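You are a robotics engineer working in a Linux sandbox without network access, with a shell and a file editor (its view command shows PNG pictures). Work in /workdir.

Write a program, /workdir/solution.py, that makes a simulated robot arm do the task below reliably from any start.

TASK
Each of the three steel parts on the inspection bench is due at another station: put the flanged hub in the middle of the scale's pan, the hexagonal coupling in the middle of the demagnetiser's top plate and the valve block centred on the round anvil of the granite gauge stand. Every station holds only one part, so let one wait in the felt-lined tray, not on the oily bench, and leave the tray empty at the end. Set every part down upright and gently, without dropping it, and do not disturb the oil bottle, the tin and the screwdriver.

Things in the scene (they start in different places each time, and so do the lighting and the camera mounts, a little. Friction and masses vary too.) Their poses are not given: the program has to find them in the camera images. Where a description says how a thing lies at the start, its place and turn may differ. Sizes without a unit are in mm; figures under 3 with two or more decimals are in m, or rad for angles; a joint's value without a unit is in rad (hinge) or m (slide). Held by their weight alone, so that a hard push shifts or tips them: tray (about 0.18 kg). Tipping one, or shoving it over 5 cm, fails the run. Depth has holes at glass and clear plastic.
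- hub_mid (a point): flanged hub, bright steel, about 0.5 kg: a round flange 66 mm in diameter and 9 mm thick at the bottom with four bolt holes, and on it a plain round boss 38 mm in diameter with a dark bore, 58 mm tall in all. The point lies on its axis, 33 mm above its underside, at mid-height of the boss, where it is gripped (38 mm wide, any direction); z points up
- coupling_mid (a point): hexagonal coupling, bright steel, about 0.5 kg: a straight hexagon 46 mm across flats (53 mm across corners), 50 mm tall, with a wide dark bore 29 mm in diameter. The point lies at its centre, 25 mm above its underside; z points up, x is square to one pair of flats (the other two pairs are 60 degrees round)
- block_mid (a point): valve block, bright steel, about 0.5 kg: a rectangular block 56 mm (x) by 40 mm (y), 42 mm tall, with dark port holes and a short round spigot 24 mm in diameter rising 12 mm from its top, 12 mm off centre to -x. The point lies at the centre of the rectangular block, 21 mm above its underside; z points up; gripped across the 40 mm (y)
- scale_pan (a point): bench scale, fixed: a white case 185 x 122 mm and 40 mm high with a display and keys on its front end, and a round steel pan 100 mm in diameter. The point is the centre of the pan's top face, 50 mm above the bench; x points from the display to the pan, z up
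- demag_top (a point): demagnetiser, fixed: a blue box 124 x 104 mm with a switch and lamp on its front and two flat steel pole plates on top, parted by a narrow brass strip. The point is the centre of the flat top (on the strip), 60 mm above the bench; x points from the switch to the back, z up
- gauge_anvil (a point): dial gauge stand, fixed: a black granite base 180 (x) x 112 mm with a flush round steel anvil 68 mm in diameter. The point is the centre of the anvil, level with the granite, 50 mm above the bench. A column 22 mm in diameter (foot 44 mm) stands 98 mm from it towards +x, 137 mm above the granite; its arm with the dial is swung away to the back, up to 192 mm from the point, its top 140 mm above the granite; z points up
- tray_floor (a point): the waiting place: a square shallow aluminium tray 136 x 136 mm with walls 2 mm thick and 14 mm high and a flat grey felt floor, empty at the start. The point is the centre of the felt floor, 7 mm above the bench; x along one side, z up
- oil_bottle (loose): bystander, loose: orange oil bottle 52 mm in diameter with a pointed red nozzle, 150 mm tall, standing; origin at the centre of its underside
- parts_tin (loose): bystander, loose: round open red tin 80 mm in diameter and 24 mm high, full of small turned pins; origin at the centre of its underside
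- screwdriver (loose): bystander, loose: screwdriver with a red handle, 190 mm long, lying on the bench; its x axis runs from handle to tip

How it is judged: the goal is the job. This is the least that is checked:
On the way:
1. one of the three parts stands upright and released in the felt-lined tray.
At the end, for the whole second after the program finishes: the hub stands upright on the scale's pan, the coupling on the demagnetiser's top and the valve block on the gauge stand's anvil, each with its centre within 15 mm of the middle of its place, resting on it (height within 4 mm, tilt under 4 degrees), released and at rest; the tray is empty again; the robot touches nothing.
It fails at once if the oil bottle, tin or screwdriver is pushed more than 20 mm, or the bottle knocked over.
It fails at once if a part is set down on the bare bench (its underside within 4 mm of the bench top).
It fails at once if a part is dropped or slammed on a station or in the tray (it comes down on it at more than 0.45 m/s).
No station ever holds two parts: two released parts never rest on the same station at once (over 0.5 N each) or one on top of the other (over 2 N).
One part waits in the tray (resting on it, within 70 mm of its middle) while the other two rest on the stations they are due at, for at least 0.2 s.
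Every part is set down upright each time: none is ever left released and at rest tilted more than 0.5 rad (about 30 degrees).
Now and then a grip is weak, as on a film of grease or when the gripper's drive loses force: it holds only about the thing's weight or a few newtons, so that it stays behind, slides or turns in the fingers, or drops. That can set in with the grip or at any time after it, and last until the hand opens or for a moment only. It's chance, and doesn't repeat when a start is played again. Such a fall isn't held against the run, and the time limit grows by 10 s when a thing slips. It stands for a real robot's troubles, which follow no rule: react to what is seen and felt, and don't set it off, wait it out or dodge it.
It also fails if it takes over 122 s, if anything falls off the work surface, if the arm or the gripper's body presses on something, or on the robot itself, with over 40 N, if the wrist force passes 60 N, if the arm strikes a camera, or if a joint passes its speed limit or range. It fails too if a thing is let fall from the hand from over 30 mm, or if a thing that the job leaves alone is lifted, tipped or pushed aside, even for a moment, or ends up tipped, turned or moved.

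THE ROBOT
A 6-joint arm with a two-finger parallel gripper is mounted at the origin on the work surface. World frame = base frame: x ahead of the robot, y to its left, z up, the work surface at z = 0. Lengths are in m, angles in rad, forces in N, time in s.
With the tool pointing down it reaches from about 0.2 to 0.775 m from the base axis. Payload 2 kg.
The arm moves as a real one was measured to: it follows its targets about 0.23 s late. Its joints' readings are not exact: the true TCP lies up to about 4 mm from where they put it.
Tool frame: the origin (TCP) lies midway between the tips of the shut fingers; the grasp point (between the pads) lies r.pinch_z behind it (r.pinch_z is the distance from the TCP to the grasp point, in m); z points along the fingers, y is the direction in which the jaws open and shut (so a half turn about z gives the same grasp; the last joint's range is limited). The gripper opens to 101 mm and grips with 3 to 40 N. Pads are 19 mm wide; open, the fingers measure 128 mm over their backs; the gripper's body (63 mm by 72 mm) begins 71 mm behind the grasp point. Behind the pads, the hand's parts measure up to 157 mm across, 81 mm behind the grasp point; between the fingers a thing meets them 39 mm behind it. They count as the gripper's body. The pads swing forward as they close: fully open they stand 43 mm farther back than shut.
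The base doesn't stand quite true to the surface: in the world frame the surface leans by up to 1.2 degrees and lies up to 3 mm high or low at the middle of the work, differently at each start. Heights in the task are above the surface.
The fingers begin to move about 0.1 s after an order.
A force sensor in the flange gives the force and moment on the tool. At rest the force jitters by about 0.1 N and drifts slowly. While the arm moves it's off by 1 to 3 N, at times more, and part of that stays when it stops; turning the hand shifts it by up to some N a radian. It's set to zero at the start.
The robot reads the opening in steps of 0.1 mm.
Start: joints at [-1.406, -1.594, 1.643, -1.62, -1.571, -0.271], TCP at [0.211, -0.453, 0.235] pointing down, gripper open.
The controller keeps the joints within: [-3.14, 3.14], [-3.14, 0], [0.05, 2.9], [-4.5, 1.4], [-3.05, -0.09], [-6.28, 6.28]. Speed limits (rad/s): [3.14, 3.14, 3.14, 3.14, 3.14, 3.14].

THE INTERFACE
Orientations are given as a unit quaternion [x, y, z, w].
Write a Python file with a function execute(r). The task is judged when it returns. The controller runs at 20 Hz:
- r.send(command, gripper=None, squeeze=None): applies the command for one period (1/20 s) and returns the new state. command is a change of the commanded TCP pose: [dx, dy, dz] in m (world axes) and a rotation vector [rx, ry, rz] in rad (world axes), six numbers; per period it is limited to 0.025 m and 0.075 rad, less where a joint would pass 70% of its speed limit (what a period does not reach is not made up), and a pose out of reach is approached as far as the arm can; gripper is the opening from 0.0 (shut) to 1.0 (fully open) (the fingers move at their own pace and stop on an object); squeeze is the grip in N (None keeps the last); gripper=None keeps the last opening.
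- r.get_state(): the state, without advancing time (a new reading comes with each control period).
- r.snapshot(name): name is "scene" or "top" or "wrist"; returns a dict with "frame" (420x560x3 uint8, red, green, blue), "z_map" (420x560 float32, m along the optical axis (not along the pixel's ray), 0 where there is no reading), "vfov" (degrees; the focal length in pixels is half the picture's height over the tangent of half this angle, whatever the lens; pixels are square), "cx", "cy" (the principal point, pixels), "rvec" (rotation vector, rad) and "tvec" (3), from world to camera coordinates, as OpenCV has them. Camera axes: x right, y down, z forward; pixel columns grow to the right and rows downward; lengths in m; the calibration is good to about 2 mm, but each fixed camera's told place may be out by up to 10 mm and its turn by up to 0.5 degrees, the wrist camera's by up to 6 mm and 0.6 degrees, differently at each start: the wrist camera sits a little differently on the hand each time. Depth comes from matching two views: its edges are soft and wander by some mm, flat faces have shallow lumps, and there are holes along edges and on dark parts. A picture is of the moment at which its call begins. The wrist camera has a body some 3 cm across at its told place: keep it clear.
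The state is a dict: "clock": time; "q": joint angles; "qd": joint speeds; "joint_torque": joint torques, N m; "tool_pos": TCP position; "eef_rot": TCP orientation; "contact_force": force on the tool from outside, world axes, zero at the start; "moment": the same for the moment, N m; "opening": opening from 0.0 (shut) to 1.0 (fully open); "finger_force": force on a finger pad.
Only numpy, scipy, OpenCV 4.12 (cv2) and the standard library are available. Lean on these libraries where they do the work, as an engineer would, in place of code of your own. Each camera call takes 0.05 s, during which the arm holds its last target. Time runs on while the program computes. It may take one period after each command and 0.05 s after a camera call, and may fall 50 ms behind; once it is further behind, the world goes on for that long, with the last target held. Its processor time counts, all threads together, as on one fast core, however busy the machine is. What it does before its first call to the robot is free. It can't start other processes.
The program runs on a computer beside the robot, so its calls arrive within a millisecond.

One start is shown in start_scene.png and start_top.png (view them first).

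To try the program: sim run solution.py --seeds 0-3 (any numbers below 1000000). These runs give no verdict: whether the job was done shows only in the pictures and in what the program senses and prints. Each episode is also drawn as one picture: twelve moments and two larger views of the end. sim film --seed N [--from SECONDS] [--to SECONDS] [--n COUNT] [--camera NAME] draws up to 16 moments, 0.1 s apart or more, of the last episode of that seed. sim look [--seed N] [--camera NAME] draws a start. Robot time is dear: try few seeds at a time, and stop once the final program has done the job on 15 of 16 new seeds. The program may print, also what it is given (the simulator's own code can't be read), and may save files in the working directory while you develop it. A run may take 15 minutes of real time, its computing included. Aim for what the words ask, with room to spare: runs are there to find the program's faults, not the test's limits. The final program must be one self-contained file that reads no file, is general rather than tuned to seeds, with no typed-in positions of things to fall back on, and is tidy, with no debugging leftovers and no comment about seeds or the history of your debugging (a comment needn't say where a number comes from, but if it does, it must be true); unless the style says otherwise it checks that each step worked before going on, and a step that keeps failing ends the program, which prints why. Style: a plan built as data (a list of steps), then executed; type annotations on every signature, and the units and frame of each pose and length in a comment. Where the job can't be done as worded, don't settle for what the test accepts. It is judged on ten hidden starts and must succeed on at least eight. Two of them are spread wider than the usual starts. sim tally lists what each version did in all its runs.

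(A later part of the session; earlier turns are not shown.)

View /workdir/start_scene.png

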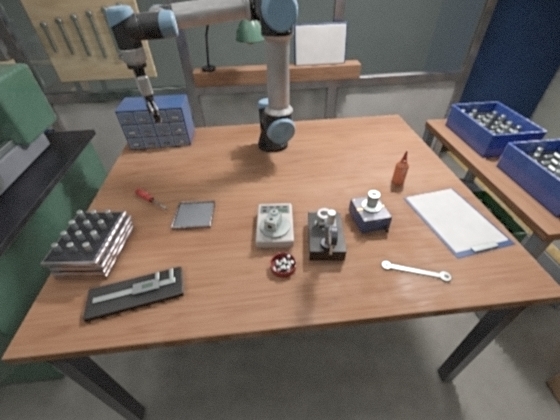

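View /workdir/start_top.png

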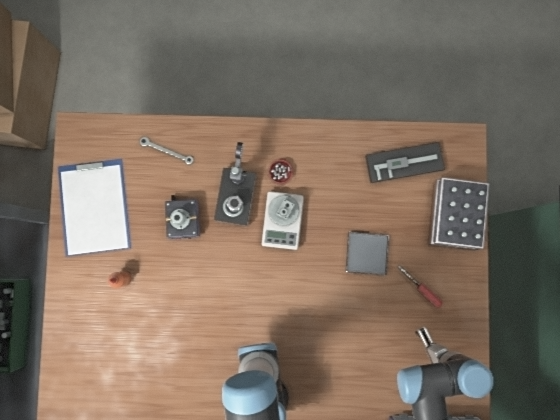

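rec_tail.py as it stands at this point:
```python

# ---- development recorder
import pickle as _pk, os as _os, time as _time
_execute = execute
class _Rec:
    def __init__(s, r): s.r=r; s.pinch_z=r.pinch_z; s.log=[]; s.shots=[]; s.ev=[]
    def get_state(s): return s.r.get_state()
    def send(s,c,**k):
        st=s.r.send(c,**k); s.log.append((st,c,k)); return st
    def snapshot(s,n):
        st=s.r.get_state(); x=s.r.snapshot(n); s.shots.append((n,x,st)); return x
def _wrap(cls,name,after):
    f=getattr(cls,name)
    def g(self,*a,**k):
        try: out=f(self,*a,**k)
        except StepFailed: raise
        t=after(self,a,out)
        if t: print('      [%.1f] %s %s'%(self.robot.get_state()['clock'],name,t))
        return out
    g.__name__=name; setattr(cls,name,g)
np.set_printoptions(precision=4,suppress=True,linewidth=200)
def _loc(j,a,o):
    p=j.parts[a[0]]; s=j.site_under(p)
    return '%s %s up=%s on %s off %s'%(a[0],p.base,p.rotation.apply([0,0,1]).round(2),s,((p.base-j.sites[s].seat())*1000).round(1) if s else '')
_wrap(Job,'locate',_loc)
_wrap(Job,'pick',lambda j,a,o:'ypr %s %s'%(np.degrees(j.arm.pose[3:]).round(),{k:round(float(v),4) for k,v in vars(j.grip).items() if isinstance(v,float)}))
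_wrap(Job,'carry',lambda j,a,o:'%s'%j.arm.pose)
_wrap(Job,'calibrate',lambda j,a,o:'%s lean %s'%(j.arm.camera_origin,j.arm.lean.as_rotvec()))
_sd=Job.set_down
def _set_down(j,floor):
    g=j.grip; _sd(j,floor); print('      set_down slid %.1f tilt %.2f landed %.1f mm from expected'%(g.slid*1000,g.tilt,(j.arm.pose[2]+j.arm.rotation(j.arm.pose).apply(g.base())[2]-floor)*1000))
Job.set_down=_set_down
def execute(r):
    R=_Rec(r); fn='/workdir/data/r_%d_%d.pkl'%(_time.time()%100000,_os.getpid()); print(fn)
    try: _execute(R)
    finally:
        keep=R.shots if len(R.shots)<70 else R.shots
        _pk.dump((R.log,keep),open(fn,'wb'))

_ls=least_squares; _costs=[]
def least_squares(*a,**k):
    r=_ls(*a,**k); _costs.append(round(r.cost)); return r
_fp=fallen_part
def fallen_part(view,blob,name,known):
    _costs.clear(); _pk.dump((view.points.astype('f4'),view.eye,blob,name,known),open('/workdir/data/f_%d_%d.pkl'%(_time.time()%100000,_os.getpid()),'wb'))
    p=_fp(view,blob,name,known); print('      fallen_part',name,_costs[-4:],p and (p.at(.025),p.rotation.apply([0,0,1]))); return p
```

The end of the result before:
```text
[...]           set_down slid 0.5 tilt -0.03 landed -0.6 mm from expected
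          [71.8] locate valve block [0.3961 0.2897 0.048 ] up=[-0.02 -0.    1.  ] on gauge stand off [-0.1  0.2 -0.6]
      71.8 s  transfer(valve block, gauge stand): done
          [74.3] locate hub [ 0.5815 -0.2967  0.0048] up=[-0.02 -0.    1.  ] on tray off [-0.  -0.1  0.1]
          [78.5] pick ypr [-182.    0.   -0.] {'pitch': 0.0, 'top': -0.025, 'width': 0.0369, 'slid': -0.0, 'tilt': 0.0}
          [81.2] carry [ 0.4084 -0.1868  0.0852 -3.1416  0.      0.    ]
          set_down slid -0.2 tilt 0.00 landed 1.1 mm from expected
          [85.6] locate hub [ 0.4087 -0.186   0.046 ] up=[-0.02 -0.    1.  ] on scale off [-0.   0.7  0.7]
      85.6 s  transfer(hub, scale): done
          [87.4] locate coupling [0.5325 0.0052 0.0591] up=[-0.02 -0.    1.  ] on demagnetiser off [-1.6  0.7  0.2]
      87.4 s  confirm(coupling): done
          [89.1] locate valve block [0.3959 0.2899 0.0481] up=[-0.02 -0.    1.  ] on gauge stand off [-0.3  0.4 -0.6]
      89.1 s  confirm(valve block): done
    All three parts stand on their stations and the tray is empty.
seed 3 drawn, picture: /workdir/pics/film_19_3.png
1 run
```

```bash
cd /workdir; wc -l solution.py; rm data/r_*; sed -i 's/keep=R.shots if len(R.shots)<70 else R.shots/keep=[(n,{**x,"frame":None if n=="wrist" else x["frame"]},st) for n,x,st in R.shots][:55]/' rec_tail.py; sim film --seed 3 --from 41.4 --to 43.0 --n 12 --camera wrist
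cat > tip.py <<'E'

# ---- fault injection: lay the part down somewhere instead of the Nth carry
_carry=Job.carry; _n=[0]
def _c(j,site):
    _n[0]+=1
    if _n[0] not in TIP: return _carry(j,site)
    where,yaw,pitch,roll=TIP[_n[0]]; arm=j.arm; g=j.grip
    grid=widen(j.obstacles(without=g.name),0.10)
    if where=='tray':
        t=j.sites['tray']; xy=t.middle+0.056*heading(t.yaw+np.pi/2*0); z=0.016
    else:
        free=(grid==0)&(np.linalg.norm(GRID_XY,axis=-1)>0.40)&(GRID_XY[...,0]<0.6)&(np.abs(GRID_XY[...,1])<0.33)
        c=GRID_XY[free]; xy=c[np.linalg.norm(c-arm.pose[:2],axis=1).argmin()]; z=0.004
    arm.move(arm.shifted(0.24-arm.pose[2]),EMPTY,settle=False)
    pose=np.array([*xy,0.24,np.radians(yaw),np.radians(pitch),np.radians(roll)])
    arm.move(pose,EMPTY,settle=False)
    pose[2]=j.sites['tray'].bench+z+0.003-arm.rotation(pose).apply(g.outline())[:,2].min()
    arm.move(pose,EMPTY); j.feel_grip(); arm.set_jaws(0.1); j.grip=None
    arm.move(np.append(pose[:3]-arm.rotation(pose).apply([0,0,.05]),pose[3:]),EMPTY)
    raise StepFailed('INJECTED tip')
Job.carry=_c
E
(cat solution.py rec_tail.py; echo "TIP={1:('bench',-150,60,0),3:('bench',-220,-60,0)}"; cat tip.py) > dev.py; sim run dev.py --seeds 2-3 | grep -v -e 'inspect.*done' -e map_clutter -e find_sites -e 'calibrate(.*done'
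```

```text
1034 solution.py
picture: /workdir/pics/part_0_3.png
seed 2: stopped at 21.22 s: the arm or the gripper's body pressed on something with over 40 N (21.22 s, 0.35 s of it while the program computed)
  peaks (forces smoothed over 0.04 s; joint_speed as a share of its limit): {'wrist_N': 69.89, 'joint_speed': 0.63}
  printed:
    /workdir/data/r_18884_24874.pkl
          [6.0] calibrate [ 0.0887 -0.0077 -0.1734] lean [ 0.0126 -0.006   0.    ]
          [14.0] locate valve block [ 0.5235 -0.0652  0.0498] up=[-0.01 -0.01  1.  ] on scale off [-1.9  3.  -0.1]
          [18.4] pick ypr [-146.    0.   -0.] {'pitch': 0.0, 'top': -0.0273, 'width': 0.0394, 'slid': -0.0004, 'tilt': 0.0}
seed 3: ran (36.88 s, 1.38 s of it while the program computed)
  peaks (forces smoothed over 0.04 s; joint_speed as a share of its limit): {'wrist_N': 7.52, 'joint_speed': 0.57}
  printed:
    /workdir/data/r_18884_24875.pkl
          [5.5] calibrate [ 0.0832 -0.008  -0.1734] lean [ 0.0035 -0.0215  0.    ]
          [13.9] locate hub [0.5366 0.0007 0.0592] up=[-0.02 -0.    1.  ] on demagnetiser off [ 2.5 -3.7  0.3]
          set_down slid 23.8 tilt 0.00 landed 0.8 mm from expected
      18.8 s  transfer(hub, tray), attempt 1: the hub slipped as it was lifted
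          [20.3] locate hub [0.5361 0.0014 0.0592] up=[-0.02 -0.    1.  ] on demagnetiser off [ 2.  -3.   0.3]
          [24.1] pick ypr [-184.    0.   -0.] {'pitch': 0.0, 'top': -0.0249, 'width': 0.0369, 'slid': 0.0, 'tilt': 0.0}
      29.2 s  transfer(hub, tray), attempt 2: INJECTED tip
          fallen_part hub [47, 47, 441, 451] (array([0.5392, 0.132 , 0.0263]), array([-0.8258, -0.4841, -0.2895]))
          fallen_part hub [54, 54, 54, 54] (array([0.5358, 0.1298, 0.0253]), array([-0.8314, -0.4727, -0.2922]))
          fallen_part hub [57, 57, 57, 57] (array([0.5402, 0.1325, 0.0268]), array([-0.8282, -0.4774, -0.2934]))
          fallen_part hub [54, 54, 54, 498] (array([0.5356, 0.1298, 0.0253]), array([-0.8318, -0.4691, -0.2968]))
          fallen_part hub [47, 45, 45, 497] (array([0.5356, 0.1298, 0.0253]), array([-0.8225, -0.4921, -0.2851]))
          [35.1] locate hub [0.5562 0.1421 0.0325] up=[-0.82 -0.49 -0.29] on None off 
      35.1 s  transfer(hub, tray), attempt 3: there is no room for the hand within the arm's reach
          fallen_part hub [45, 45, 48, 45] (array([0.5355, 0.1296, 0.0251]), array([-0.8269, -0.4865, -0.282 ]))
          [35.3] locate hub [0.5562 0.1417 0.0322] up=[-0.83 -0.49 -0.28] on None off 
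      35.3 s  transfer(hub, tray), attempt 4: there is no room for the hand within the arm's reach
          fallen_part hub [459, 53, 555, 54] (array([0.5353, 0.1295, 0.0252]), array([-0.8254, -0.4835, -0.2914]))
          [35.5] locate hub [0.5559 0.1416 0.0325] up=[-0.83 -0.48 -0.29] on None off 
      35.5 s  transfer(hub, tray), attempt 5: there is no room for the hand within the arm's reach
    Stopping: transfer(hub, tray) failed 5 times, for the reasons above.
seed 2 drawn, picture: /workdir/pics/film_21_2.png
seed 3 drawn, picture: /workdir/pics/film_21_3.png
2 run
```

View /workdir/pics/film_21_2.png

View /workdir/pics/part_0_3.png

```bash
cd /workdir; wc solution.py v1.py; grep -n "^def \|^class \|    def " solution.py; ls data
```

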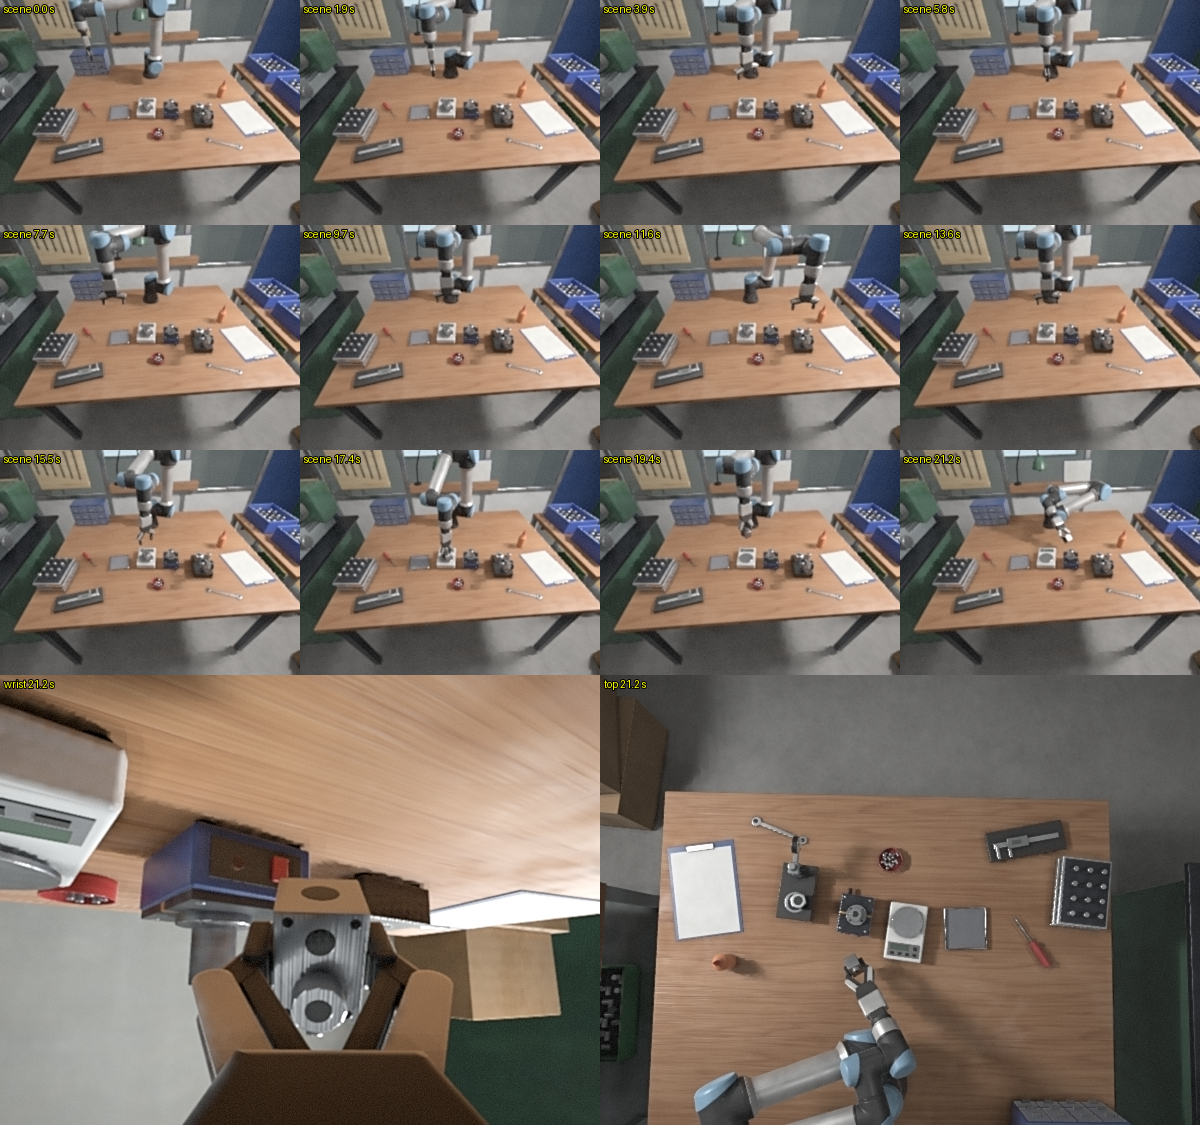

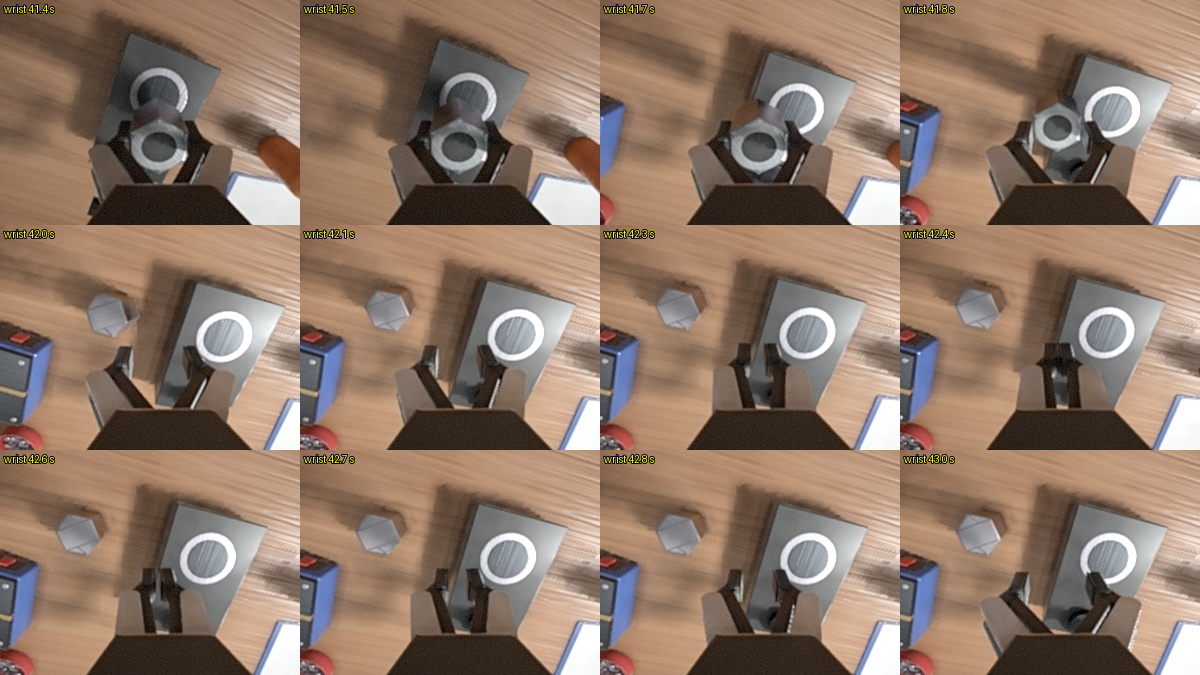

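```text
 1034  6363 52367 solution.py
  843  5014 40861 v1.py
 1877 11377 93228 total
27:class StepFailed(Exception):
34:class SiteKind:
44:class PartKind:
57:def prism(across: Array, z: Array, bottom: float, top: float) -> Array:
62:def hub_shape(points: Array) -> Array:
67:def coupling_shape(points: Array) -> Array:
72:def block_shape(points: Array) -> Array:
119:class Pace:
137:def heading(angle: float) -> Array:
142:def to_cell(xy: Array) -> tuple[Array, Array]:
151:def in_box(xy: Array, middle: Array, yaw: float, size: Any) -> Array:
158:def widen(heights: Array, margin: float) -> Array:
164:def fit_rectangle(points: Array) -> tuple[Array, Array, float]:
171:def nearest_equal(angle: float, step: float, to: float) -> float:
176:def pad_retreat(width: float) -> float:
182:def hand_points(width: float) -> Array:
202:def focal_length(shot: dict) -> float:
207:def camera_points(shot: dict, stride: int = 1) -> Array:
216:def camera_pose(shot: dict) -> tuple[Array, Array]:
222:class View:
225:    def __init__(self, points: Array, eye: Array) -> None:
240:    def bench_z(self, xy: Array) -> Array:
244:    def normal(self) -> Array:
249:    def smooth(self) -> Array:
253:    def level_face(self, height: float, seeds: Array) -> Array:
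262:class Site:
269:    def seat(self) -> Array:
275:class Part:
282:    def at(self, z: float) -> Array:
286:    def upright(self) -> bool:
290:def best_rectangle(evidence: Array, size: tuple[float, float]) -> tuple[float, Array, float]:
309:def read_overhead(shots: list[dict]) -> tuple[dict[str, Site], Array]:
321:    def from_above(image: Array, height: float) -> Array:
351:def measure_site(view: View, name: str, rough: Site) -> Site:
363:def standing_part(view: View, blob: Array, lean: Rotation) -> Part | None:
381:def fallen_part(view: View, blob: Array, name: str, known: Array) -> Part | None:
399:    def misfit(pose: Array) -> Array:
404:    def fit(pose: Array, rounds: int) -> Any:
418:def loose_blobs(view: View, known: Array, near: Array, within: float) -> Iterator[Array]:
434:class Arm:
437:    def __init__(self, robot: Any) -> None:
449:    def measured(self) -> tuple[Array, Rotation]:
453:    def rotation(self, pose: Array) -> Rotation:
457:    def pose_of(self, position: Array, rotation: Rotation) -> Array:
462:    def width(self) -> float:
466:    def pads(self, width: float) -> Array:
470:    def force(self) -> Array:
474:    def step(self, pose: Array) -> None:
483:    def mean_force(self, periods: int = 4) -> Array:
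491:    def follow(self, path: Array, pace: Pace, watch: Watch | None = None) -> None:
508:    def settle(self, watch: Watch | None = None) -> None:
522:    def move(self, pose: Array, pace: Pace, watch: Watch | None = None, settle: bool = True) -> None:
528:    def shifted(self, rise: float) -> Array:
532:    def halt(self) -> None:
538:    def bump_watch(self) -> Watch:
542:        def watch() -> None:
548:    def set_jaws(self, width: float, wait: bool = True) -> None:
556:    def tool_points(self, shot: dict, stride: int = 1) -> Array:
560:    def view(self, shot: dict, position: Array, rotation: Rotation) -> View:
566:    def look(self) -> View:
570:    def hover(self, xy: Array, yaw: float = HOME_YAW) -> None:
577:    def held_profile(self) -> tuple[float, float] | None:
597:class Grip:
608:    def base(self) -> Array:
612:    def level_pitch(self) -> float:
616:    def outline(self) -> Array:
624:class Job:
627:    def __init__(self, robot: Any) -> None:
640:    def obstacles(self, without: str | None = None) -> Array:
644:        def add(where: Array, height: float) -> None:
660:    def site_under(self, part: Part) -> str | None:
666:    def gap(self, grid: Array, pose: Array, points: Array, bench: float) -> float:
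671:    def best_pose(self, options: list[tuple[float, Array, float]], grid: Array, bench: float) -> int:
690:    def find_sites(self) -> None:
694:    def calibrate(self, name: str) -> None:
715:    def inspect(self, name: str) -> None:
730:    def map_clutter(self) -> None:
739:    def sight(self, name: str, near: Array) -> Part | None:
755:    def locate(self, name: str) -> None:
774:    def choose_grip(self, part: Part) -> tuple[Array, float, float]:
798:    def pick(self, name: str) -> None:
821:    def held_base(self) -> Array:
826:    def look_at_grip(self) -> None:
834:    def feel_grip(self) -> None:
847:    def load_watch(self, stop_on_slip: bool = True) -> Watch:
851:        def watch() -> None:
860:    def route(self, goal: Array, bench: float) -> Array:
886:    def carry(self, site: Site) -> None:
903:    def set_down(self, floor: float) -> None:
927:    def rest_if_slipping(self) -> None:
938:    def misplacement(self, name: str, site_name: str) -> str | None:
948:    def transfer(self, name: str, site_name: str) -> None:
964:    def confirm(self, name: str) -> None:
972:class Step:
976:    def __str__(self) -> str:
980:def plan_overview(job: Job) -> list[Step]:
984:def plan_survey(job: Job) -> list[Step]:
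991:def plan_transfers(job: Job) -> list[Step]:
996:    def detour(name: str) -> float:
1013:def run(job: Job, step: Step) -> bool:
1026:def execute(r: Any) -> None:
f_19013_24875.pkl
f_19017_24875.pkl
f_19021_24875.pkl
f_19024_24875.pkl
f_19028_24875.pkl
f_19030_24875.pkl
f_19033_24875.pkl
p1.pkl
r_18884_24874.pkl
r_18884_24875.pkl
s_1799216611.098_1262.pkl
t_1799217089.474_2837.pkl
t_1799217089.777_2833.pkl
t_1799217089.815_2839.pkl
t_1799217090.386_2831.pkl
t_1799217101.173_3367.pkl
t_1799217103.143_3369.pkl
t_1799217104.142_3376.pkl
t_1799217104.182_3373.pkl
```

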